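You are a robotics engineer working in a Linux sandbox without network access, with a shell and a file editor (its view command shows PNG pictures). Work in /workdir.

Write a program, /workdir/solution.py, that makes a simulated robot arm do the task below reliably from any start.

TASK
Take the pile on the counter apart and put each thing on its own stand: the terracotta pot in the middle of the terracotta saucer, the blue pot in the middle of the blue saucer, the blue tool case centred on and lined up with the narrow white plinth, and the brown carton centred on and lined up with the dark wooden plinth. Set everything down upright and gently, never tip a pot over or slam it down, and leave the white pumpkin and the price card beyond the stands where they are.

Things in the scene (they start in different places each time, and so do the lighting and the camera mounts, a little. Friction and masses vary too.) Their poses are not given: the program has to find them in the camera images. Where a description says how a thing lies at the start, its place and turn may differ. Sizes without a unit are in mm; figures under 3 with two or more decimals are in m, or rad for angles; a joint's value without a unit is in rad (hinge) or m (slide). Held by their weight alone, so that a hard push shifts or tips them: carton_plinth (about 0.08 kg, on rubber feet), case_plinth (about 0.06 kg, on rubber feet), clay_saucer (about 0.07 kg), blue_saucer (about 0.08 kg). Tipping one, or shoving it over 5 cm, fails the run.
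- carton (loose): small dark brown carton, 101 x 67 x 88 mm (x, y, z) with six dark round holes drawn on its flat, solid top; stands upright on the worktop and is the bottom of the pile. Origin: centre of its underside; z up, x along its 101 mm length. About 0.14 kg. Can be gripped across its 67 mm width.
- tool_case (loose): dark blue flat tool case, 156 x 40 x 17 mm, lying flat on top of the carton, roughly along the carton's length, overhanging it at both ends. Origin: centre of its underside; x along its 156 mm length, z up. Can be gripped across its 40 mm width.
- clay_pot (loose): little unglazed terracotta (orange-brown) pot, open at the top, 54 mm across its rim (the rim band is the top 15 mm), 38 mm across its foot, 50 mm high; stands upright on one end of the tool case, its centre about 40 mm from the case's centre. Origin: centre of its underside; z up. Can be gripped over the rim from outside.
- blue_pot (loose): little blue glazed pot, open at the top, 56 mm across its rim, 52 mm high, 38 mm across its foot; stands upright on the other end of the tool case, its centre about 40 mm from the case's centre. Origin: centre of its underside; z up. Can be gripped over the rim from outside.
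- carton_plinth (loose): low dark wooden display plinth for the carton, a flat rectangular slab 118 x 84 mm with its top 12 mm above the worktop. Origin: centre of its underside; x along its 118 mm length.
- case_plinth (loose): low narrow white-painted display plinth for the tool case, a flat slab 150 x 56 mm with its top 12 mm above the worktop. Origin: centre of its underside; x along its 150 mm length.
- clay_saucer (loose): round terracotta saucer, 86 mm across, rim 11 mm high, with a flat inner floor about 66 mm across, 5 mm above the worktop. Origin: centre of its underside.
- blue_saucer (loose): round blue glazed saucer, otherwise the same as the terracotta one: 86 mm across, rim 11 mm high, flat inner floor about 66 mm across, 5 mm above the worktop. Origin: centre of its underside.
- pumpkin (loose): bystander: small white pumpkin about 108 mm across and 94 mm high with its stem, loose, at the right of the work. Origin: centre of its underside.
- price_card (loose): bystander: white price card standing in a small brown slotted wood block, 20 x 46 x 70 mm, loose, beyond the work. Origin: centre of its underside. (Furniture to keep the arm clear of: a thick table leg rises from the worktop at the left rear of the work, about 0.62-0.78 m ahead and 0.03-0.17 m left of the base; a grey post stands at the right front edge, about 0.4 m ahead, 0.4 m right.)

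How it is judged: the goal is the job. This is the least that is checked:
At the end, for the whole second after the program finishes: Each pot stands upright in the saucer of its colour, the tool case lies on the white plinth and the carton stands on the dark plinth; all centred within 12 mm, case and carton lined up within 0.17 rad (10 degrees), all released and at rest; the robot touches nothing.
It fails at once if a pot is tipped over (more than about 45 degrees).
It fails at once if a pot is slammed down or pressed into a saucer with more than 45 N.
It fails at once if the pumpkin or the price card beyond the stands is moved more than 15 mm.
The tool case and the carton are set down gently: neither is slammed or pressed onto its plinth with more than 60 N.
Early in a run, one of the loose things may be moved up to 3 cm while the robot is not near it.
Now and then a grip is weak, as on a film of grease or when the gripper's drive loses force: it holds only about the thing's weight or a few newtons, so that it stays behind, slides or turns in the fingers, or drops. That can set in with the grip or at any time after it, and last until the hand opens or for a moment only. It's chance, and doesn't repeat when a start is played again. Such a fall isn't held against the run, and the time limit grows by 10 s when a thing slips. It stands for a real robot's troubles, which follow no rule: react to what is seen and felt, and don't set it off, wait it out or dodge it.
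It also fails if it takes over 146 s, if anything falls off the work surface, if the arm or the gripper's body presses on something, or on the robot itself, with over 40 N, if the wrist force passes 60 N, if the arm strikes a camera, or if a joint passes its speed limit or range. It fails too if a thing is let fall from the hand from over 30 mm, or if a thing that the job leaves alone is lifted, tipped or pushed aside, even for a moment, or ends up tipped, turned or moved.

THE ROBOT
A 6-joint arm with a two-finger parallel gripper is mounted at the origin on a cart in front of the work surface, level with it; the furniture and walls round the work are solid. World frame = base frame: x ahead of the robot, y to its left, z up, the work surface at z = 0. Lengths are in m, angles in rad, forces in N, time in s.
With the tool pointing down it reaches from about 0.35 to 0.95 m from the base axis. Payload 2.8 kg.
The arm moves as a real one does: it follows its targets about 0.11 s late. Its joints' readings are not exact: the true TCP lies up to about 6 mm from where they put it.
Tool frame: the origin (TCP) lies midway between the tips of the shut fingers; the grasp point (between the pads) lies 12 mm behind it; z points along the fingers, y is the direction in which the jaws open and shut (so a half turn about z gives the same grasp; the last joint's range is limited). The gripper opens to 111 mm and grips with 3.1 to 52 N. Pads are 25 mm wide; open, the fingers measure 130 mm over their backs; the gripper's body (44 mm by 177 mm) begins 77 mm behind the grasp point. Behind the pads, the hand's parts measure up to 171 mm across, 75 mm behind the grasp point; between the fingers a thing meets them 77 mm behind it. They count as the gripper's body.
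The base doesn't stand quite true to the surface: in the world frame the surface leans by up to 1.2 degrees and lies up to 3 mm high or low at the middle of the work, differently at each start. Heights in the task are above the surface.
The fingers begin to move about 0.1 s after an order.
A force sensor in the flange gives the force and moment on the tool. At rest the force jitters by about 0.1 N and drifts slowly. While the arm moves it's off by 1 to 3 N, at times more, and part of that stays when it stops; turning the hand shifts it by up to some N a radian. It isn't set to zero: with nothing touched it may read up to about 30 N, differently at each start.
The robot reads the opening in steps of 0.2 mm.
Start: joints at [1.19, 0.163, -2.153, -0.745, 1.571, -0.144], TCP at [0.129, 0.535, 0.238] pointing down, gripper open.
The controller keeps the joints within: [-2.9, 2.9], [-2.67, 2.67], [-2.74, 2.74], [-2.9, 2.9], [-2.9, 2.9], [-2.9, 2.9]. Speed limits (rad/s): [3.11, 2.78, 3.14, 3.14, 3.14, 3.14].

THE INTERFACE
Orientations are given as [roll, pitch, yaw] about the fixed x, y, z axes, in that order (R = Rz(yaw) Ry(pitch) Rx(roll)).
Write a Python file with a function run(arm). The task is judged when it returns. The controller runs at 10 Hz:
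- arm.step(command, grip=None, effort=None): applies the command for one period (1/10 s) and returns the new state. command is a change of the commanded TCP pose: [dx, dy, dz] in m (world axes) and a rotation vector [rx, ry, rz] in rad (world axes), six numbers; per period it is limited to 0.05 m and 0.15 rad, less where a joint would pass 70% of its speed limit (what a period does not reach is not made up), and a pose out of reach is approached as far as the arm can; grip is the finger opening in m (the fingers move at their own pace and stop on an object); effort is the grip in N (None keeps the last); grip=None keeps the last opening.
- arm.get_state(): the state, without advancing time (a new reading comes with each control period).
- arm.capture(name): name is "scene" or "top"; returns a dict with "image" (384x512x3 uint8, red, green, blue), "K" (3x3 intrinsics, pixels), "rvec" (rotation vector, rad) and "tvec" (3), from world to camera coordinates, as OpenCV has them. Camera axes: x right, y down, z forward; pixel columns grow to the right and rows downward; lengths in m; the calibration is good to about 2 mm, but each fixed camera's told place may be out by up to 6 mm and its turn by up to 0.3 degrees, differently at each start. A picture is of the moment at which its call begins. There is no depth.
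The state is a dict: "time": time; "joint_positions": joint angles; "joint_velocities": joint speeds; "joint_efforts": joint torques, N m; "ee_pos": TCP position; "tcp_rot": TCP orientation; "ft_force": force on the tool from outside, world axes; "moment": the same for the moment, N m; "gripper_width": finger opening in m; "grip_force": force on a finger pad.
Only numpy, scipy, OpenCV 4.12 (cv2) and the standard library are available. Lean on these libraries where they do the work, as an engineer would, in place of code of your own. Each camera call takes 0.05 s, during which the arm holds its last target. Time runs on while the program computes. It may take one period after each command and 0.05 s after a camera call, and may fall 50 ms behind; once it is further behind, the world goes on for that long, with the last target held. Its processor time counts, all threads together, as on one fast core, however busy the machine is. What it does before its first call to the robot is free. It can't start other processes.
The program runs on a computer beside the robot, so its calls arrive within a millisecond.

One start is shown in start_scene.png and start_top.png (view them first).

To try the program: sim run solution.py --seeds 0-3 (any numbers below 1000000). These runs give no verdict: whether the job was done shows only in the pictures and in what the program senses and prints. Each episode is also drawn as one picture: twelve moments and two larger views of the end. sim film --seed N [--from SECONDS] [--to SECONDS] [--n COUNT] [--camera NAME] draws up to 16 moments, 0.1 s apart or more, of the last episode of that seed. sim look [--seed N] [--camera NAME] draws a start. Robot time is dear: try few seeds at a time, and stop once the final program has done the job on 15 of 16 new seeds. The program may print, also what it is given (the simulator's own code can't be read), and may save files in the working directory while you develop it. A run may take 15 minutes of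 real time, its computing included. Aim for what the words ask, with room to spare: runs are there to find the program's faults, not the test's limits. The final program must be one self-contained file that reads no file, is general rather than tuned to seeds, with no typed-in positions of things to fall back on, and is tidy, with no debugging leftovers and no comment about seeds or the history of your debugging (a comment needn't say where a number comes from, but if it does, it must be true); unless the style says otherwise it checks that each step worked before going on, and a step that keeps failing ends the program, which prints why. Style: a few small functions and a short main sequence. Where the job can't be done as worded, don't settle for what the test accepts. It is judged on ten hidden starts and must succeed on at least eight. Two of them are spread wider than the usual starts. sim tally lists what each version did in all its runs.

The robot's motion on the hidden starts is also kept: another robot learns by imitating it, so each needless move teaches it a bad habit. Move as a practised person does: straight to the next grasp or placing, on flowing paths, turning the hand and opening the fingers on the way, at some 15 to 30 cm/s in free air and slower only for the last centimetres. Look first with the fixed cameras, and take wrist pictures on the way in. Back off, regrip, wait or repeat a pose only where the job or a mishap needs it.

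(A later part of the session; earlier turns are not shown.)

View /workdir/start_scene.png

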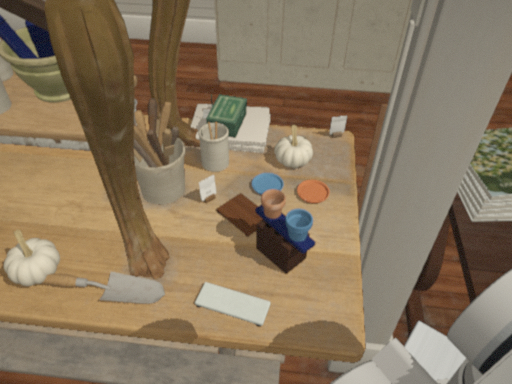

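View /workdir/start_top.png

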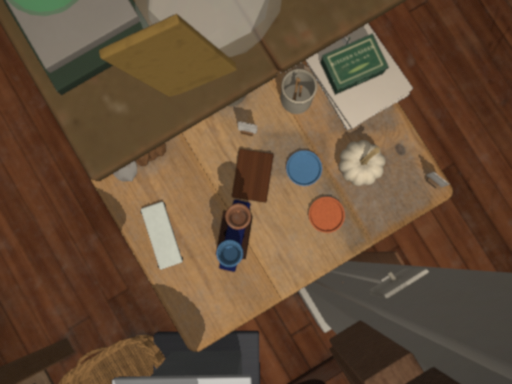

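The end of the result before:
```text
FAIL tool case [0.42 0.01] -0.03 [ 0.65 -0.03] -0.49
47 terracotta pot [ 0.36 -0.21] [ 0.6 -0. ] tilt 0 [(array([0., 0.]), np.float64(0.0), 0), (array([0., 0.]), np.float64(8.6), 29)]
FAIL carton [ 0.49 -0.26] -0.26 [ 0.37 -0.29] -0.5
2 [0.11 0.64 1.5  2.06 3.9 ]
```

```bash
cd /workdir; wc -l solution.py; awk 'length>120{print FILENAME": "FNR}' solution.py; sed -n '1,40p;255,470p' solution.py
```

```bash
cd /workdir; sed -n '470,$p' solution.py
```

```text
988 solution.py
solution.py: 850
"""Take the pile apart and set each thing on its own stand.

Things are found by colour and located by fitting their outlines in the two
fixed cameras. The hand is measured in the same pictures, which ties the
cameras to the arm. Poses are 4x4 matrices; units are m, rad, N and s.
"""
from collections import Counter, deque
from dataclasses import dataclass, replace
from itertools import product

import cv2
import numpy as np
from scipy.ndimage import maximum_filter
from scipy.spatial.transform import Rotation

cv2.setNumThreads(1)


class Failure(Exception):
    """A step that cannot be completed; the message says why."""


class Mishap(Exception):
    """A slip, a miss or a knock, after which the step can be tried again."""


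class WeakGrip(Mishap):
    """A grip that was given up before the thing had moved."""


# ------------------------------------------------------------------ geometry

def frame(xyz=(0, 0, 0), rotvec=(0, 0, 0)):
    pose = np.eye(4)
    pose[:3, :3] = cv2.Rodrigues(np.array(rotvec, float))[0]
    pose[:3, 3] = xyz
    return pose


def yawed(angle):

class Sighting:
    """What some cameras can see of a body, past the other solids, near a given pose.
    The body is one or more solids that move as one; its pose is that of the first."""

    def __init__(self, body, pose, cameras, solids):
        self.solid, self.views = body[0], []
        for camera, part in product(cameras, body):
            corners = part.points if part is self.solid else apply(np.linalg.inv(pose), part.corners())
            others = [s for s in solids if s is not part and s.pose is not None]
            clear = camera.clear_view(apply(pose, corners), part.colour, others)
            self.views.append((camera, corners, camera.likeness(part.colour), clear))

    def search(self, poses, offsets):
        """(score, pose) of the shifted pose with the most colour contrast across its outline."""
        sums, counts = np.zeros((len(poses), len(offsets))), np.zeros((len(poses), 1))
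        for camera, corners, likeness, clear in self.views:
            origin = poses[0][None, :3, 3]
            shifts = np.float32(camera.project(origin + offsets) - camera.project(origin))[:, None]
            for k, pose in enumerate(poses):
                points, normals = camera.outline(apply(pose, corners))
                pixels, step = np.float32(camera.project(points)) + shifts, np.float32(1.8 * normals)
                contrast = sample(likeness, pixels - step) - sample(likeness, pixels + step)
                sums[k] += (contrast * sample(clear, pixels)).sum(1)
                counts[k] += len(points)
        scores = sums / counts
        i, j = np.unravel_index(scores.argmax(), scores.shape)
        return scores[i, j], frame(offsets[j]) @ poses[i]

    def edges(self, pose):
        """For each outline point in view: the point, its image motion per metre, the
        distance in pixels to the edge found (nan if none); and the share in view."""
        found, total = [], 0
        across = np.arange(-5, 5.01, 0.5)
        for camera, corners, likeness, clear in self.views:
            points, normals = camera.outline(apply(pose, corners))
            pixels = camera.project(points)
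            lines = pixels[:, None] + across[:, None] * normals[:, None]
            colour, like = sample(camera.channels, lines), sample(likeness, lines)
            slope = np.linalg.norm(np.gradient(colour, axis=1), axis=2)
            merit = np.sqrt(slope[:, 4:-4]) * (like[:, :-8] - 0.8 * like[:, 8:])
            peak = across[4 + merit.argmax(1)]
            weight = slope ** 3 * (abs(across - peak[:, None]) <= 1.5) + 1e-9
            miss = np.where(merit.max(1) > 0.4, weight @ across / weight.sum(1), np.nan)
            nudged = camera.project(points[:, None] + 0.001 * np.eye(3)) - pixels[:, None]
            motion = (nudged * normals[:, None]).sum(2) / 0.001
            found.append(np.c_[points, motion, miss][sample(clear, pixels[None])[0] > 0])
            total += len(points)
        found = np.vstack(found)
        return found[:, :3], found[:, 3:6], found[:, 6], len(found) / total

    def fit(self, pose, freedom):
        """Fit the outline to the picture's edges. freedom's columns are the changes of
        pose to expect. Returns the pose and the outline's shares that match and are in view."""
        for _ in range(3):
            points, motion, miss, in_view = self.edges(pose)
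            change = solve(rigid_motion(points - pose[:3, 3], motion) @ freedom, miss)
            pose = moved(pose, freedom @ change)
        return pose, in_view * np.sum(abs(miss) < 1) / max(len(miss), 1), in_view

    def follow(self, pose, poses, offsets, freedom):
        """(pose, seen): the old pose, unless a nearby one matches the picture clearly better."""
        _, _, miss, in_view = self.edges(pose)
        if in_view < 0.2:
            return pose, self.solid.seen
        agreement = np.mean(abs(miss) < 1)
        if agreement < 0.9:
            near, far = self.fit(pose, freedom / 4), self.fit(self.search(poses, offsets)[1], freedom)
            found, matched, visible = far if far[1] > 1.15 * near[1] + 0.03 else near
            gain = self.search([found], grid(0))[0] - self.search([pose], grid(0))[0]
            change = np.linalg.norm(difference(found, pose) / np.repeat((0.004, 0.06), 3))
            if matched > 0.65 * visible and change < 1:
                return pose, True
            if gain > 0.03 and change > 1 and matched > max(0.25, max(0.65, agreement + 0.1) * visible):
                return found, True
        if np.mean(abs(miss) < 1.5) > 0.55:
            return pose, True
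        return pose, self.solid.seen and (in_view < 0.6 or agreement > 0.25)


def rigid_motion(levers, motion):
    """Image motion of outline points per shift and turn of their body."""
    return np.c_[motion, np.cross(levers, motion)]


def solve(rows, miss):
    """Outlier-tolerant linear least squares with a unit prior on each unknown."""
    rows, miss = rows[np.isfinite(miss)], miss[np.isfinite(miss)]
    x = np.zeros(rows.shape[1])
    for scale in (3.0, 1.5, 0.8, 0.6):
        weighted = rows.T / (1 + ((miss - rows @ x) / scale) ** 2)
        x = np.linalg.solve(weighted @ rows + np.eye(len(x)), weighted @ miss)
    return x


WORK_CENTRE, WORK_RADIUS = np.array([0.55, -0.13, 0.0]), 0.34     # the region that is searched
SLIDING = np.diag([0.005, 0.005, 0, 0, 0, 0.1])
SHIFTING = np.diag([0.005, 0.005, 0.005, 0, 0, 0])
SETTLING = np.diag([0.005, 0.005, 0.002, 0.015, 0.015, 0.1])
POT_ON_ITS_SIDE = frame((0, 0, 0.0185)) @ pitched(1.36)
SAUCER_FLOOR = 0.005


def turns(solid, pose, span=np.pi / 2):
    """Copies of a pose turned about the vertical by up to span."""
    count = 0 if solid.is_round and pose[2, 2] > 0.9 else round(span / 0.11)
    return [moved(pose, np.r_[0, 0, 0, 0, 0, 0.11 * k]) for k in range(-count, count + 1)]


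class Scene:
    """Where the things are, kept up to date from the pictures."""

    def __init__(self, shots):
        self.cameras = {name: Camera(shot) for name, shot in shots.items()}
        self.worktop = np.eye(4)
        self.arm = []
        self.offset = np.zeros(3)               # where the hand is seen, less where the arm reports it
        self.blur = 0.0                         # time by which motion blur sets a moving outline back
        self.offset_evidence = deque(maxlen=10)
        self.held, self.grip = None, None       # the thing in the hand, and the TCP's pose in its frame
        saucer = [(0.038, 0), (0.043, 0.008), (0.043, 0.011)]
        self.stands = {
            lathed("terracotta pot", "clay", [(0.0175, 0), (0.027, 0.041), (0.027, 0.047), (0.024, 0.05)]):
                lathed("terracotta saucer", "red", saucer),
            lathed("blue pot", "blue", [(0.019, 0), (0.028, 0.044), (0.028, 0.052)]):
                lathed("blue saucer", "blue", saucer),
            box("tool case", "navy", 0.156, 0.04, 0.017, inset=0.0018):
                box("white plinth", "white", 0.15, 0.056, 0.012, feet=0.004),
            box("carton", "black", 0.101, 0.067, 0.088, inset=0.0005):
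                box("dark plinth", "brown", 0.118, 0.084, 0.012, feet=0.004),
        }
        self.pumpkin = lathed("pumpkin", "white", [(0.035, 0), (0.054, 0.025), (0.052, 0.048), (0.033, 0.067)])
        self.things = [*self.stands, *self.stands.values(), self.pumpkin]

    def sighting(self, solid, pose, names=("scene", "top")):
        return Sighting([solid], pose, [self.cameras[n] for n in names], self.things + self.arm)

    def level(self, pose, height):
        """A pose at the same place and turn, upright at a height above the worktop."""
        local = np.linalg.inv(self.worktop) @ pose
        return self.worktop @ frame((*local[:2, 3], height)) @ yawed(np.arctan2(local[1, 0], local[0, 0]))

    def blobs(self, solid, height, count=3):
        """Poses at a height where the cameras show a patch of the solid's colour."""
        places = WORK_CENTRE + grid(WORK_RADIUS, step=0.01) + height * UP
        middles = apply(self.worktop, places + solid.height / 2 * UP)
        density = 0
        for camera in self.cameras.values():
            likeness = camera.likeness(solid.colour)
            patches = cv2.blur(likeness, (25, 25)) - cv2.blur(likeness, (71, 71))
            density += np.maximum(sample(patches, camera.project(middles)[None])[0], 0)
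        square = density.reshape(round(len(places) ** 0.5), -1)
        peaks = np.argsort(-density * (square == maximum_filter(square, 7)).ravel())
        return [self.worktop @ frame(places[k]) for k in peaks[:count]]

    def locate(self, solid, guesses, radius=0.03, span=np.pi / 2, least=0.15):
        """Put the solid at its best match around any of the guesses."""
        score, solid.pose = max((self.sighting(solid, g).search(turns(solid, g, span), grid(radius, step=0.005))
                                 for g in guesses), key=lambda match: match[0])
        if score < least:
            raise Failure(f"cannot find the {solid.name}")

    def align(self, solids):
        """Adjust the cameras, the worktop's lean and the solids' places to both pictures."""
        camera_play = 0.001
        worktop_play = np.array([0, 0, 0.0005, 0.004, 0.004, 0])
        rows, misses = [], []
        for (i, (name, camera)), (j, solid) in product(enumerate(self.cameras.items()), enumerate(solids)):
            points, motion, miss, _ = self.sighting(solid, solid.pose, [name]).edges(solid.pose)
            row = np.zeros((len(points), 3 + len(solids), 6))
            row[:, i] = -rigid_motion(points - np.linalg.inv(camera.from_world)[:3, 3], motion) * camera_play
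            row[:, 2] = rigid_motion(points - WORK_CENTRE, motion) * worktop_play
            row[:, 3 + j] = rigid_motion(points - solid.pose[:3, 3], motion) @ SLIDING
            rows.append(row.reshape(len(points), 6 * row.shape[1]))
            misses.append(miss)
        change = solve(np.vstack(rows), np.concatenate(misses)).reshape(-1, 6)
        for camera, x in zip(self.cameras.values(), change):
            camera.from_world = np.linalg.inv(moved(np.linalg.inv(camera.from_world), x * camera_play))
        lean = moved(frame(WORK_CENTRE), change[2] * worktop_play) @ frame(-WORK_CENTRE)
        self.worktop = lean @ self.worktop
        for solid, x in zip(solids, change[3:]):
            solid.pose = lean @ moved(solid.pose, SLIDING @ x)

    def survey_stands(self):
        """Find the stands, and shift the cameras until they agree on them."""
        stands, disagreement = list(self.stands.values()), []
        for stand in stands:
            self.locate(stand, self.blobs(stand, 0))
            a, b = (self.sighting(stand, stand.pose, [n]).search([stand.pose], grid(0.024))[1] for n in self.cameras)
            disagreement.append((a - b)[:3, 3])
        for camera, share in zip(self.cameras.values(), (0.5, -0.5)):
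            camera.from_world = camera.from_world @ frame(share * np.median(disagreement, axis=0))
        self.align(stands)

    def survey_pile(self):
        """Find the pile from the top down; each thing narrows the search for the next."""
        clay, blue, case, carton = self.stands
        shelf = carton.height + case.height
        self.locate(blue, self.blobs(blue, shelf, 4))
        self.locate(case, [self.level(blue.pose, carton.height)], 0.06)
        self.locate(clay, [self.level(case.pose, shelf)], 0.06)
        self.locate(case, [case.pose], 0.02, 0.2)
        self.locate(carton, [self.level(case.pose, 0)], 0.03, 0.5, 0.08)
        for _ in range(3):
            self.align([*self.stands, *self.stands.values()])
        self.locate(self.pumpkin, self.blobs(self.pumpkin, 0, 6), least=0)

    def update(self, name, shot, reported_tcp, velocity, width):
        """Take in a new picture: the hand first, then what it holds, then the rest."""
        self.cameras[name].load(shot)
        self.arm = arm_solids(frame(self.offset - self.blur * velocity) @ reported_tcp, width)
        self.track_hand(name, velocity)
        tcp = frame(self.offset - self.blur * velocity) @ reported_tcp
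        self.arm = arm_solids(tcp, width)
        if self.held:
            self.held.pose = tcp @ np.linalg.inv(self.grip)
```

```text
            self.held.pose = tcp @ np.linalg.inv(self.grip)
        if self.held and name == "scene":
            self.track_held(tcp)
        for solid in self.things:
            if solid not in (self.held, self.pumpkin):
                self.track(solid, name, between_fingers=max(solid.gaps(tcp[:3, 3])) < 0)

    def track_hand(self, name, velocity):
        """Refit the offset between the cameras and the arm's readings to the latest views of the hand."""
        expected = self.arm[0].pose
        sighting = Sighting(self.arm[:3], expected, [self.cameras[name]], self.things + self.arm)
        guesses = expected, sighting.search([expected], grid(0.021))[1]
        pose, matched, in_view = max((sighting.fit(g, SHIFTING) for g in guesses), key=lambda fit: fit[1])
        if matched > max(0.12, 0.55 * in_view):
            _, motion, miss, _ = sighting.edges(pose)
            shift = self.offset - self.blur * velocity + (pose - expected)[:3, 3]
            self.offset_evidence.append(np.c_[motion, -motion @ velocity, miss + motion @ shift])
            evidence, play = np.vstack(self.offset_evidence), np.array([0.002, 0.002, 0.002, 0.003])
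            estimate = play * solve(play * evidence[:, :4], evidence[:, 4])
            self.offset, self.blur = estimate[:3], estimate[3]

    def track_held(self, tcp):
        """Notice if the held thing has slid down or turned between the pads."""
        pose, pads = self.held.pose, tcp @ frame((0, 0, -PAD_DEPTH))
        play = 0 if self.held.is_round else 1       # a pot hangs level from its rim
        swings = [pads @ pitched(0.1 * k) @ np.linalg.inv(pads) @ pose for k in range(-7 * play, 7 * play + 1)]
        slides = grid(0.018, np.array([play / 2 * np.cross(UP, tcp[:3, 1]), UP])) - 0.018 * UP
        freedom = np.kron(np.eye(2), tcp[:3, :3]) * (0.002 * play, 0, 0.002, 0, 0.02 * play, 0)
        self.held.pose = self.sighting(self.held, pose, ["scene"]).follow(pose, swings, slides, freedom)[0]
        self.grip = np.linalg.inv(self.held.pose) @ tcp

    def track(self, solid, name, between_fingers):
        """Notice if a resting thing has been moved. Between the fingers too little of it shows to locate it anew."""
        freedom = SLIDING * SHIFTING.any(0) if solid.is_round else SLIDING
        sighting = self.sighting(solid, solid.pose, [name])
        pose, seen = sighting.follow(solid.pose, turns(solid, solid.pose, 0.33), grid(0.039), freedom)
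        if pose is solid.pose or not between_fingers:
            solid.pose, solid.seen = pose, seen

    def height(self, pose):
        return (np.linalg.inv(self.worktop) @ pose)[2, 3]

    def support_height(self, solid, pose, reach):
        """Height of the highest surface on which a solid could rest, within reach of a pose's origin."""
        below = [s for s in self.things if s is not solid and s.gaps(pose[:3, 3])[0] < reach]
        return max([0, *(self.height(s.pose) + (SAUCER_FLOOR if s.is_round else s.height) for s in below)])

    def find_again(self, solid):
        """Search the whole work for a lost thing; a pot may be on its side, the case leaning."""
        shelves = [s for s in self.things if s is not solid and (s in self.stands.values() or not s.is_round)]
        guesses = self.blobs(solid, 0, 4) + [self.level(solid.pose, 0)]
        guesses += [self.level(s.pose, self.support_height(solid, s.pose, 0)) for s in shelves]
        if solid.is_round and solid in self.stands:
            guesses += [g @ POT_ON_ITS_SIDE for g in guesses]
        if solid.half[0] > 2 * solid.half[1]:
            for slope in (-1.0, -0.7, -0.35, 0.35, 0.7, 1.0):
                guesses += [g @ pitched(slope) for g in self.blobs(solid, solid.half[0] * abs(np.sin(slope)), 1)]
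        span = np.pi if solid.is_round else np.pi / 2
        matches = [self.sighting(solid, g).search(turns(solid, g, span)[::2], grid(0.06, step=0.005)) for g in guesses]
        found = []
        for _, guess in sorted(matches, key=lambda match: -match[0])[:8]:
            sighting = self.sighting(solid, guess)
            pose, matched, in_view = sighting.fit(sighting.fit(guess, SETTLING)[0], SETTLING)
            lowest = apply(np.linalg.inv(self.worktop) @ pose, solid.points)[:, 2].min()
            if matched > max(0.14, 0.6 * in_view) and lowest < self.support_height(solid, pose, solid.half[0]) + 0.009:
                found.append((2 * matched - in_view, pose))
        solid.seen = bool(found)
        if found:
            pose = max(found, key=lambda fit: fit[0])[1]
            is_level = pose[2, 2] > (0.98 if solid.is_round else 0.998)
            solid.pose = self.level(pose, self.height(pose)) if is_level else pose

    def seat(self, thing):
        """The pose in which a thing rests on the middle of its stand."""
        stand = self.stands[thing]
        return stand.pose @ frame((0, 0, SAUCER_FLOOR if stand.is_round else stand.height))

    def let_go(self, tcp):
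        """Expect the held thing to stay where it is set down, until a picture confirms it."""
        thing, self.held = self.held, None
        thing.pose = self.level(tcp @ np.linalg.inv(self.grip), self.height(self.seat(thing)))
        thing.seen = False

    def is_seated(self, thing):
        error = np.linalg.inv(self.seat(thing)) @ thing.pose
        lined_up = thing.is_round or abs(error[1, 0]) < 0.09
        return np.hypot(*error[:2, 3]) < 0.007 and abs(error[2, 3]) < 0.02 and error[2, 2] > 0.97 and lined_up


# ------------------------------------------------------------------ planning

# Fixed furniture that the arm keeps clear of.
FURNITURE = [
    lathed("table leg's foot", None, [(0.05, 0), (0.05, 0.07)], frame((0.705, 0.065, 0))),
    lathed("table leg", None, [(0.047, 0), (0.047, 0.3)], frame((0.735, 0.06, 0))),
    lathed("table leg's knee", None, [(0.06, 0), (0.06, 0.4)], frame((0.71, 0.07, 0.33))),
    lathed("crock", None, [(0.08, 0), (0.08, 0.26)], frame((0.835, -0.11, 0))),
    lathed("cup", None, [(0.05, 0), (0.05, 0.16)], frame((0.8, -0.27, 0))),
    box("books", None, 0.2, 0.2, 0.08, frame((0.85, -0.44, 0)) @ yawed(0.5)),
    box("post", None, 0.18, 0.27, 1.5, frame((0.335, -0.475, -0.1)) @ yawed(0.5)),
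]
WORKTOP = box("worktop", None, 3, 3, 0.1, frame((0, 0, -0.1)))
BYSTANDER_HEIGHT = 0.075        # anything carried passes above the price card, wherever that stands
OPEN_TO_VIEW = (-0.43, -0.9, 0)     # jaws along this line leave their load visible to the scene camera
WIDE, NARROW = 0.032, 0.018         # how much wider than a thing the fingers open
TILTS = np.radians([0, 10, -10, 20, -20, 30, -30, 45, -45, 60, -60])


def opening_for(thing, play=WIDE):
    return 2 * thing.half[1] + play


def crowding(centres, radii, obstacles, margin):
    """Per pose, a cost that grows as its spheres come within margin of the obstacles, steeply on overlap."""
    cost = np.zeros(len(centres))
    for obstacle in obstacles:
        gaps = np.array(obstacle.gaps(centres))
        distance = np.hypot(*np.maximum(gaps, 0)) + np.minimum(gaps.max(0), 0) - radii
        nearest = distance.min(1)
        cost += (np.maximum(margin - nearest, 0) / 0.01) ** 2 + np.maximum(-nearest, 0) / 0.0002
    return cost


def awkwardness(tcps, opening, neighbours):
    """Per TCP pose, a cost for nearness to obstacles and to the ends of the joints' ranges."""
    wrist, joint4, left = wrist_geometry(tcps)
    link = (wrist - joint4) / WRIST_LINK
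    fingers = np.array(list(product((-0.007, 0.007), np.array((-1, 1)) * (opening / 2 + 0.004), (-0.006, -0.04))))
    body = np.array([*product([0], np.linspace(-0.07, 0.07, 5), (-0.115, -0.163)), (0, 0, -0.21), (0, 0, -0.265)])
    rim = ring(HOUSING_RADIUS, 0, 12) @ np.stack([link, tcps[:, :3, 2], left], 1)
    housing = [rim + (joint4 - k * HOUSING_LENGTH * left)[:, None] for k in (0, 0.4, 0.7, 1)]
    parts = np.concatenate([apply(tcps, body), ((wrist + joint4) / 2)[:, None], *housing], 1)
    radii = np.where(np.arange(parts.shape[1]) <= len(body), 0.03, 0)
    joints = joint_angles(tcps)[:, 2:]
    strain = (joints - np.clip(joints, (-2.66, -2.65), (-0.5, 2.65))) / (0.02, 0.06)
    return (crowding(parts, radii, [*FURNITURE, WORKTOP], 0.022) + crowding(parts, radii, neighbours, 0.012)
            + crowding(apply(tcps, fingers), 0.006, FURNITURE + neighbours, 0.02)
            + (strain ** 2).sum(1))


def neighbours(scene, thing, pose):
    """The other things that reach above a thing's underside, as columns, since the hand comes from above."""
    underside = apply(pose, thing.points)[:, 2].min()
    stem = lathed("pumpkin's stem", None, [(0.035, 0), (0.035, 0.094)], scene.pumpkin.pose)
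    return [replace(s, pose=scene.level(s.pose, 0), height=s.top()) for s in (*scene.things, stem)
            if s is not thing and s.top() > underside + 0.009]


def angle_between(a, b):
    return np.arccos(np.clip(((a[..., :3, :3] * b[..., :3, :3]).sum((-1, -2)) - 1) / 2, -1, 1))


def grip_on(thing, tilt):
    """TCP pose in the thing's frame: jaws across its width, the hand tilted about the jaws' axis."""
    tips = max(0.005, 0.5 * thing.height - 0.005)
    pads = tips + PAD_DEPTH * (np.cos(tilt) + abs(np.sin(tilt)))
    return frame((0, 0, pads)) @ pitched(tilt) @ frame(rotvec=(np.pi, 0, 0)) @ frame((0, 0, PAD_DEPTH))


def hand_options(scene, thing, pose, grip, play):
    """A thing's symmetric turns at a pose, with the TCP pose and the cost that each leads to."""
    spins = np.array([yawed(a) for a in np.linspace(0, 2 * np.pi, 24 if thing.is_round else 2, endpoint=False)])
    tcps = pose @ spins @ grip
    lean = np.arccos(np.clip(-tcps[:, 2, 2], -1, 1))
    jaws_not_level = abs(tcps[:, 2, 1]) > abs(tcps[:, 2, 1]).min() + 0.1
    backwards = tcps[:, 1, 1] > 0.01        # the half turn that would risk the last joint's limit
    cost = np.maximum(awkwardness(tcps, opening_for(thing, play), neighbours(scene, thing, pose)),
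                      awkwardness(frame(0.07 * UP) @ tcps, opening_for(thing, play), []))
    return spins, tcps, cost + lean + lean ** 2 + 100 * (jaws_not_level | backwards)


def rate_grip(scene, thing, tcp, grip, play):
    """(cost, grip) for a grip's best turn about the thing: clear at pick and stand, with little turning."""
    spins, picks, pick_cost = hand_options(scene, thing, thing.pose, grip, play)
    _, places, place_cost = hand_options(scene, thing, scene.seat(thing), grip, NARROW)
    onward = (place_cost + 0.4 * angle_between(picks[:, None], places)).min(1)
    cost = pick_cost + onward + 0.1 * angle_between(picks, tcp) + 0.7 * (1 - picks[:, :3, 1] @ OPEN_TO_VIEW)
    return cost.min(), spins[cost.argmin()] @ grip


def choose_grip(scene, thing, tcp):
    """(grip, opening): wide round the middle of the thing, or if that is hemmed in, narrower or nearer an end."""
    plans = []
    shifts = [0] if thing.is_round else [0, -0.35, 0.35, -0.65, 0.65]
    for shift, play in [(0, WIDE), *product(shifts, [NARROW])]:
        along = frame((shift * thing.half[0], 0, 0))
        for tilt in TILTS:
            cost, grip = rate_grip(scene, thing, tcp, along @ grip_on(thing, tilt), play)
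            plans.append((cost + 4 * abs(shift) + (play == NARROW), grip, opening_for(thing, play)))
        cost, grip, opening = min(plans, key=lambda plan: plan[0])
        if cost < 4:
            break
    if cost > 20:
        raise Failure(f"there is no clear way to move the {thing.name}")
    return grip, opening


def choose_turn(scene, thing, tcp):
    """The held thing's best turn on its stand."""
    spins, places, cost = hand_options(scene, thing, scene.seat(thing), scene.grip, NARROW)
    return spins[np.argmin(cost + 0.4 * angle_between(places, tcp))]


def setting_pose(scene, thing, turn, first_grip):
    """The TCP pose that seats the held thing. If it has turned in the fingers the hand levels it,
    unless that is awkward, in which case it is left to level itself as it lands."""
    seat = scene.seat(thing) @ turn
    levelled, unlevelled = seat @ scene.grip, seat @ first_grip
    unlevelled[:3, 3] += (seat - unlevelled @ np.linalg.inv(scene.grip))[:3, 3]
    cost = awkwardness(np.array([levelled, unlevelled]), opening_for(thing), neighbours(scene, thing, seat))
    return levelled if cost[0] < cost[1] + 0.3 else unlevelled


def viewpoint(scene, solid, tcp):
    """A TCP pose, not far off, at which the arm leaves a solid's surroundings open to both cameras."""
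    zone = lathed("zone", solid.colour, [(0.08, 0), (0.08, solid.height)], scene.level(solid.pose, 0))
    spots = np.array([yawed(swing) @ frame((radius, 0, 0.22), (np.pi, 0, 0))
                      for swing in np.linspace(-0.45, 1.3, 8) for radius in (0.44, 0.56)])
    in_view = [Sighting([zone], zone.pose, scene.cameras.values(), arm_solids(spot, 0.09)).edges(zone.pose)[3]
               for spot in spots]
    distance = np.linalg.norm((spots - tcp)[:, :3, 3], axis=1)
    return spots[np.argmin(distance - 2 * np.array(in_view) + awkwardness(spots, 0.09, []))]


def passing_height(scene, start, goal):
    """TCP height at which the fingers and their load clear everything between two poses."""
    line = np.linspace(start[:3, 3], goal[:3, 3], 20)
    tops = [s.top() for s in scene.things if s is not scene.held and s.gaps(line)[0].min() < 0.09]
    below = above = 0
    if scene.held:
        heights = apply(start @ np.linalg.inv(scene.grip), scene.held.points)[:, 2] - start[2, 3]
        below, above = -heights.min(), max(heights.max(), 0.022)
    # Lifting by twice the grip's depth keeps the fingers from dragging a thing that stays behind.
    return max(max([BYSTANDER_HEIGHT, *tops]) + 0.028 + below, start[2, 3] + 2 * above, goal[2, 3])


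class Path:
    """Up, across and down with rounded corners; the crossing bows sideways where it must."""

    def __init__(self, scene, start, goal):
        self.start, self.change = start, difference(goal, start)
        span = max(np.hypot(*self.change[:2]), 0.25 * np.linalg.norm(self.change[3:]), 1e-4)
        in_place = span < 0.007 and not scene.held
        self.height = max(start[2, 3], goal[2, 3]) if in_place else passing_height(scene, start, goal)
        rise, fall = self.corner(start[2, 3], span), self.corner(goal[2, 3], span)
        profile = np.vstack([rise, (fall * (-1, 1) + (span, 0))[::-1]])
        self.shares, self.heights = profile[:, 0] / span, profile[:, 1]
        self.bow = self.clearest_bow()
        joints = joint_angles(np.array([self.pose(*place, self.bow) for place in zip(self.shares, self.heights)]))
        # Stretches on which a joint turns far count as longer, which keeps the joints' speeds down.
        lengths = np.maximum(np.hypot(*np.diff(profile, axis=0).T), 0.2 * abs(np.diff(joints, axis=0)).max(1))
        self.marks, self.length = np.append(0, np.cumsum(lengths)), lengths.sum()

    def clearest_bow(self):
        bows = np.outer(np.linspace(-0.3, 0.3, 13), np.cross(UP, self.change[:3]))
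        trials = np.array([self.pose(share, self.height, bow) for bow in bows for share in np.linspace(0.1, 0.9, 9)])
        cost = awkwardness(trials, 0.09, []).reshape(len(bows), -1).max(1) + 10 * np.linalg.norm(bows, axis=1)
        return bows[cost.argmin()]

    def corner(self, z, span):
        """(across, height) points from z straight up and round into the crossing."""
        t = np.linspace(0, 1, 12)
        bend = np.c_[min(span / 2, 0.07) * t ** 2, self.height - (self.height - z) / 2 * (1 - t) ** 2]
        return np.vstack([(0, z), bend])

    def pose(self, share, z, bow):
        pose = frame(4 * share * (1 - share) * bow) @ moved(self.start, share * self.change)
        pose[2, 3] = z
        return pose

    def at(self, distance):
        return self.pose(np.interp(distance, self.marks, self.shares),
                         np.interp(distance, self.marks, self.heights), self.bow)


# -------------------------------------------------------------------- motion

PERIOD = 0.1
SPEED, ACCELERATION, CREEP = 0.28, 0.45, 0.007
GRIP_EFFORT = 12.0
TOUCH_FORCE, LANDING_FORCE, BUMP_FORCE = 2.0, 6.0, 12.0      # felt when creeping, braking and travelling
LOOKS = [(0.21, "top"), (0.12, "scene")]                     # (distance from the goal, camera)
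FIRST_LOOKS = [(0.36, "scene"), (0.28, "top"), (0.2, "scene"), (0.15, "top"), (0.1, "scene")]


def next_speed(speed, left, steps_needed):
    """Start softly, brake to a creep, and allow time for what must be done before the last 5 cm."""
    braking = np.sqrt(1.6 * ACCELERATION * left + 0.06 ** 2) - 0.06 + CREEP
    waiting = max(left - 0.05, 0) / (steps_needed * PERIOD) if steps_needed > 1 else SPEED
    return min(1.4 * speed + 0.012, speed + ACCELERATION * PERIOD, SPEED, braking, waiting)


class Robot:
    """The arm, commanded in the frame in which the cameras see the scene."""

    def __init__(self, arm, scene):
        self.arm, self.scene = arm, scene
        self.state = arm.get_state()
        self.target, self.pace, self.velocity = self.reported(), 0.0, np.zeros(3)
        self.home = self.pose()
        self.forces = deque([self.state["ft_force"]], maxlen=5)

    def reported(self):
        return frame(self.state["ee_pos"], Rotation.from_euler("xyz", self.state["tcp_rot"]).as_rotvec())

    def pose(self):
        return frame(self.scene.offset) @ self.reported()

    def commanded(self):
        return frame(self.scene.offset) @ self.target

    def push(self):
        """Recent change of the force on the tool; the sensor has no true zero."""
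        return self.forces[-1] - self.forces[0]

    def step(self, change=np.zeros(6), opening=None):
        before, self.state = self.state, self.arm.step(change, opening, GRIP_EFFORT)
        self.velocity = (self.state["ee_pos"] - before["ee_pos"]) / (self.state["time"] - before["time"])
        # The arm lags by about a period; a larger lag is command that the controller has dropped.
        lag = difference(self.reported(), self.target)
        self.pace = max(np.linalg.norm(change * np.repeat((1, 0.25), 3)), 0.7 * self.pace)
        usual = (0.003 + 0.5 * self.pace) * np.repeat((1, 8), 3)
        self.target = moved(moved(self.target, (lag - np.clip(lag, -usual, usual)) / 2), change)
        self.forces.append(self.state["ft_force"])
        self.check_load(change)

    def check_load(self, change):
        """If the load has left the fingers, open them and brake, without going any lower."""
        held, width = self.scene.held, self.state["gripper_width"]
        if held and (width < 2 * held.half[1] - 0.008 or self.state["grip_force"] < 0.05):
            self.scene.held = None
            brake = change / 2
            brake[2] = max(brake[2], self.state["ee_pos"][2] - self.target[2, 3])
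            self.step(brake, opening_for(held))
            raise Mishap(f"the {held.name} slipped out of the fingers")

    def look(self, *names):
        for name in names:
            shot = self.arm.capture(name)
            self.scene.update(name, shot, self.reported(), self.velocity, self.state["gripper_width"])

    def stop(self, relief):
        """Give up the descent that the arm still lags by, and ease off upwards."""
        self.step(np.r_[(self.state["ee_pos"][2] + relief - self.target[2, 3]) * UP, 0, 0, 0])

    def grip_is_weak(self):
        return self.state["grip_force"] < 0.88 * GRIP_EFFORT

    def put_back(self, pose):
        """Undo a lift that has only just begun, and let go."""
        self.step(difference(pose, self.commanded()))
        thing, self.scene.held = self.scene.held, None
        self.set_fingers(opening_for(thing, NARROW))

    def travel(self, goal, looks=(), opening=None, slack=0.0, lifting=False):
        """Move to goal(), looking on the way in and steering to where the goal then lies.
        Returns True if the hand or its load lands on something within slack of the goal."""
        offset, planned = self.scene.offset, goal()
        path = Path(self.scene, self.commanded(), planned)
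        looks = [look for look in looks if look[0] < path.length + 0.1]
        done, left, speed, steer = 0.0, path.length, 0.0, np.zeros(6)
        while True:
            wanted = difference(frame(offset - self.scene.offset) @ goal(), planned) - steer
            steps = max(np.linalg.norm(wanted[:3]) / 0.008, np.linalg.norm(wanted[3:]) / 0.06)
            if left < 1e-6 and steps < 1e-3:
                return False
            steer = steer + wanted / max(steps, 1)
            speed = next_speed(speed, left, max(steps, ((opening or 0) - self.state["gripper_width"]) / 0.01))
            done, left = done + speed * PERIOD, max(left - speed * PERIOD, 0)
            self.step(difference(frame(-offset) @ moved(path.at(done), steer), self.target),
                      opening if done > 0.06 or left < 0.1 else None)
            if done < 0.02:         # leaving a contact changes the force too
                self.forces.extend([self.state["ft_force"]] * self.forces.maxlen)
            if lifting and done < 0.01 and self.grip_is_weak():
                self.put_back(path.start)
                raise WeakGrip("the grip went weak at lift-off")
            if left < slack and self.push()[2] > LANDING_FORCE:
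                self.stop(0.0005)
                return True
            if np.linalg.norm(self.push()) > BUMP_FORCE:
                self.step(difference(frame(-offset) @ moved(path.at(done - 2 * speed * PERIOD - 0.003), steer), self.target))
                raise Mishap("the hand met something on its way")
            if looks and left < looks[0][0]:
                self.look(looks.pop(0)[1])

    def lower_until_touch(self, depth):
        """Creep down until the load is carried from below, or for depth at most."""
        for _ in range(round(depth / (CREEP * PERIOD))):
            self.step(np.r_[-CREEP * PERIOD * UP, 0, 0, 0])
            if self.push()[2] > TOUCH_FORCE:
                self.stop(0)
                return

    def set_fingers(self, opening, *looks):
        """Move the fingers until they are there or have stopped on something."""
        self.step(opening=opening)
        self.look(*looks)
        for count in range(15):
            before = self.state["gripper_width"]
            self.step()
            width = self.state["gripper_width"]
            if abs(width - opening) < 0.008 or (count and abs(width - before) < 0.0005):
                return


# ------------------------------------------------------------------- the job

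def pick(robot, scene, thing):
    grip, opening = choose_grip(scene, thing, robot.pose())
    looks = LOOKS if scene.offset_evidence else FIRST_LOOKS
    if robot.travel(lambda: thing.pose @ grip, looks, opening, slack=0.005):
        robot.stop(0.003)       # fingertips that rest on the support would drag it as they close
    robot.set_fingers(0.0, "scene", "top")
    if abs(robot.state["gripper_width"] - 2 * thing.half[1]) > 0.008:
        robot.set_fingers(opening)
        raise Mishap(f"the fingers did not close properly on the {thing.name}")
    in_hand = np.linalg.inv(grip)       # the jaws centre the thing across, but not along, the pads
    in_hand[(0, 2), 3] = (np.linalg.inv(robot.pose()) @ thing.pose)[(0, 2), 3]
    scene.held, scene.grip = thing, np.linalg.inv(in_hand)


def place(robot, scene, thing, just_picked):
    turn, grip = choose_turn(scene, thing, robot.pose()), scene.grip
    landed = robot.travel(lambda: frame(0.003 * UP) @ setting_pose(scene, thing, turn, grip),
                          LOOKS, slack=0.03, lifting=just_picked)
    if not landed:
        robot.lower_until_touch(0.009)
    scene.let_go(robot.pose())
    robot.set_fingers(opening_for(thing, NARROW))
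    robot.look("scene")


def look_from(robot, pose):
    robot.travel(lambda: pose)
    robot.step()
    robot.look("scene", "top")


def withdraw(robot, scene):
    """Raise the hand clear of the things, and look."""
    raised = robot.commanded()
    raised[2, 3] = passing_height(scene, raised, raised)
    look_from(robot, raised)


def search_for(robot, scene, solid):
    """Find a lost thing with both cameras, moving the arm further away if need be."""
    for pose in (viewpoint(scene, solid, robot.pose()), robot.home):
        look_from(robot, pose)
        scene.find_again(solid)
        if solid.seen:
            return
    raise Failure(f"cannot find the {solid.name} in a pose in which it can be handled")


def confirm(robot, scene, solids):
    """Get a look at any of the solids whose place no picture has confirmed."""
    for solid in solids:
        if not solid.seen:
            look_from(robot, viewpoint(scene, solid, robot.pose()))
        if not solid.seen:
            search_for(robot, scene, solid)


def recover(robot, scene, thing, origin):
    """After a mishap, see whether the thing has stayed at its origin or else where it has got to."""
    below_hand = scene.level(robot.pose(), 0)
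    thing.pose, thing.seen = origin, False
    if np.hypot(*(below_hand - origin)[:2, 3]) < 0.06:
        robot.look("scene")
        if not thing.seen:
            withdraw(robot, scene)
        if thing.seen and np.hypot(*(thing.pose - origin)[:2, 3]) < 0.012:
            return
    thing.pose = below_hand
    search_for(robot, scene, thing)


def transfer(robot, scene, thing):
    """One try at moving a thing to its stand."""
    origin, empty_handed = None, not scene.held
    try:
        if empty_handed:
            pick(robot, scene, thing)
        origin = thing.pose
        place(robot, scene, thing, empty_handed)
    except Mishap as mishap:
        print(f"{robot.state['time']:.1f} s: {mishap}")
        if not scene.held and not isinstance(mishap, WeakGrip):
            recover(robot, scene, thing, thing.pose if origin is None else origin)


def next_thing(robot, scene):
    """The topmost thing not yet on its stand, or None once all are seen to be there."""
    if scene.held:
        return scene.held
    for thing, stand in scene.stands.items():
        if not scene.is_seated(thing):
            confirm(robot, scene, [thing, stand])
            return thing
    withdraw(robot, scene)
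    confirm(robot, scene, scene.stands)
    return next((thing for thing in scene.stands if not scene.is_seated(thing)), None)


def run(arm):
    scene = Scene({name: arm.capture(name) for name in ("scene", "top")})
    robot, tries = Robot(arm, scene), Counter()
    try:
        scene.survey_stands()
        scene.survey_pile()
        while thing := next_thing(robot, scene):
            tries[thing] += 1
            if tries[thing] > 5:
                raise Failure(f"the {thing.name} is not on its stand after five tries")
            transfer(robot, scene, thing)
        print("Done: each thing is on its stand.")
    except (Failure, Mishap) as reason:
        print(f"Stopped: {reason}.")
```

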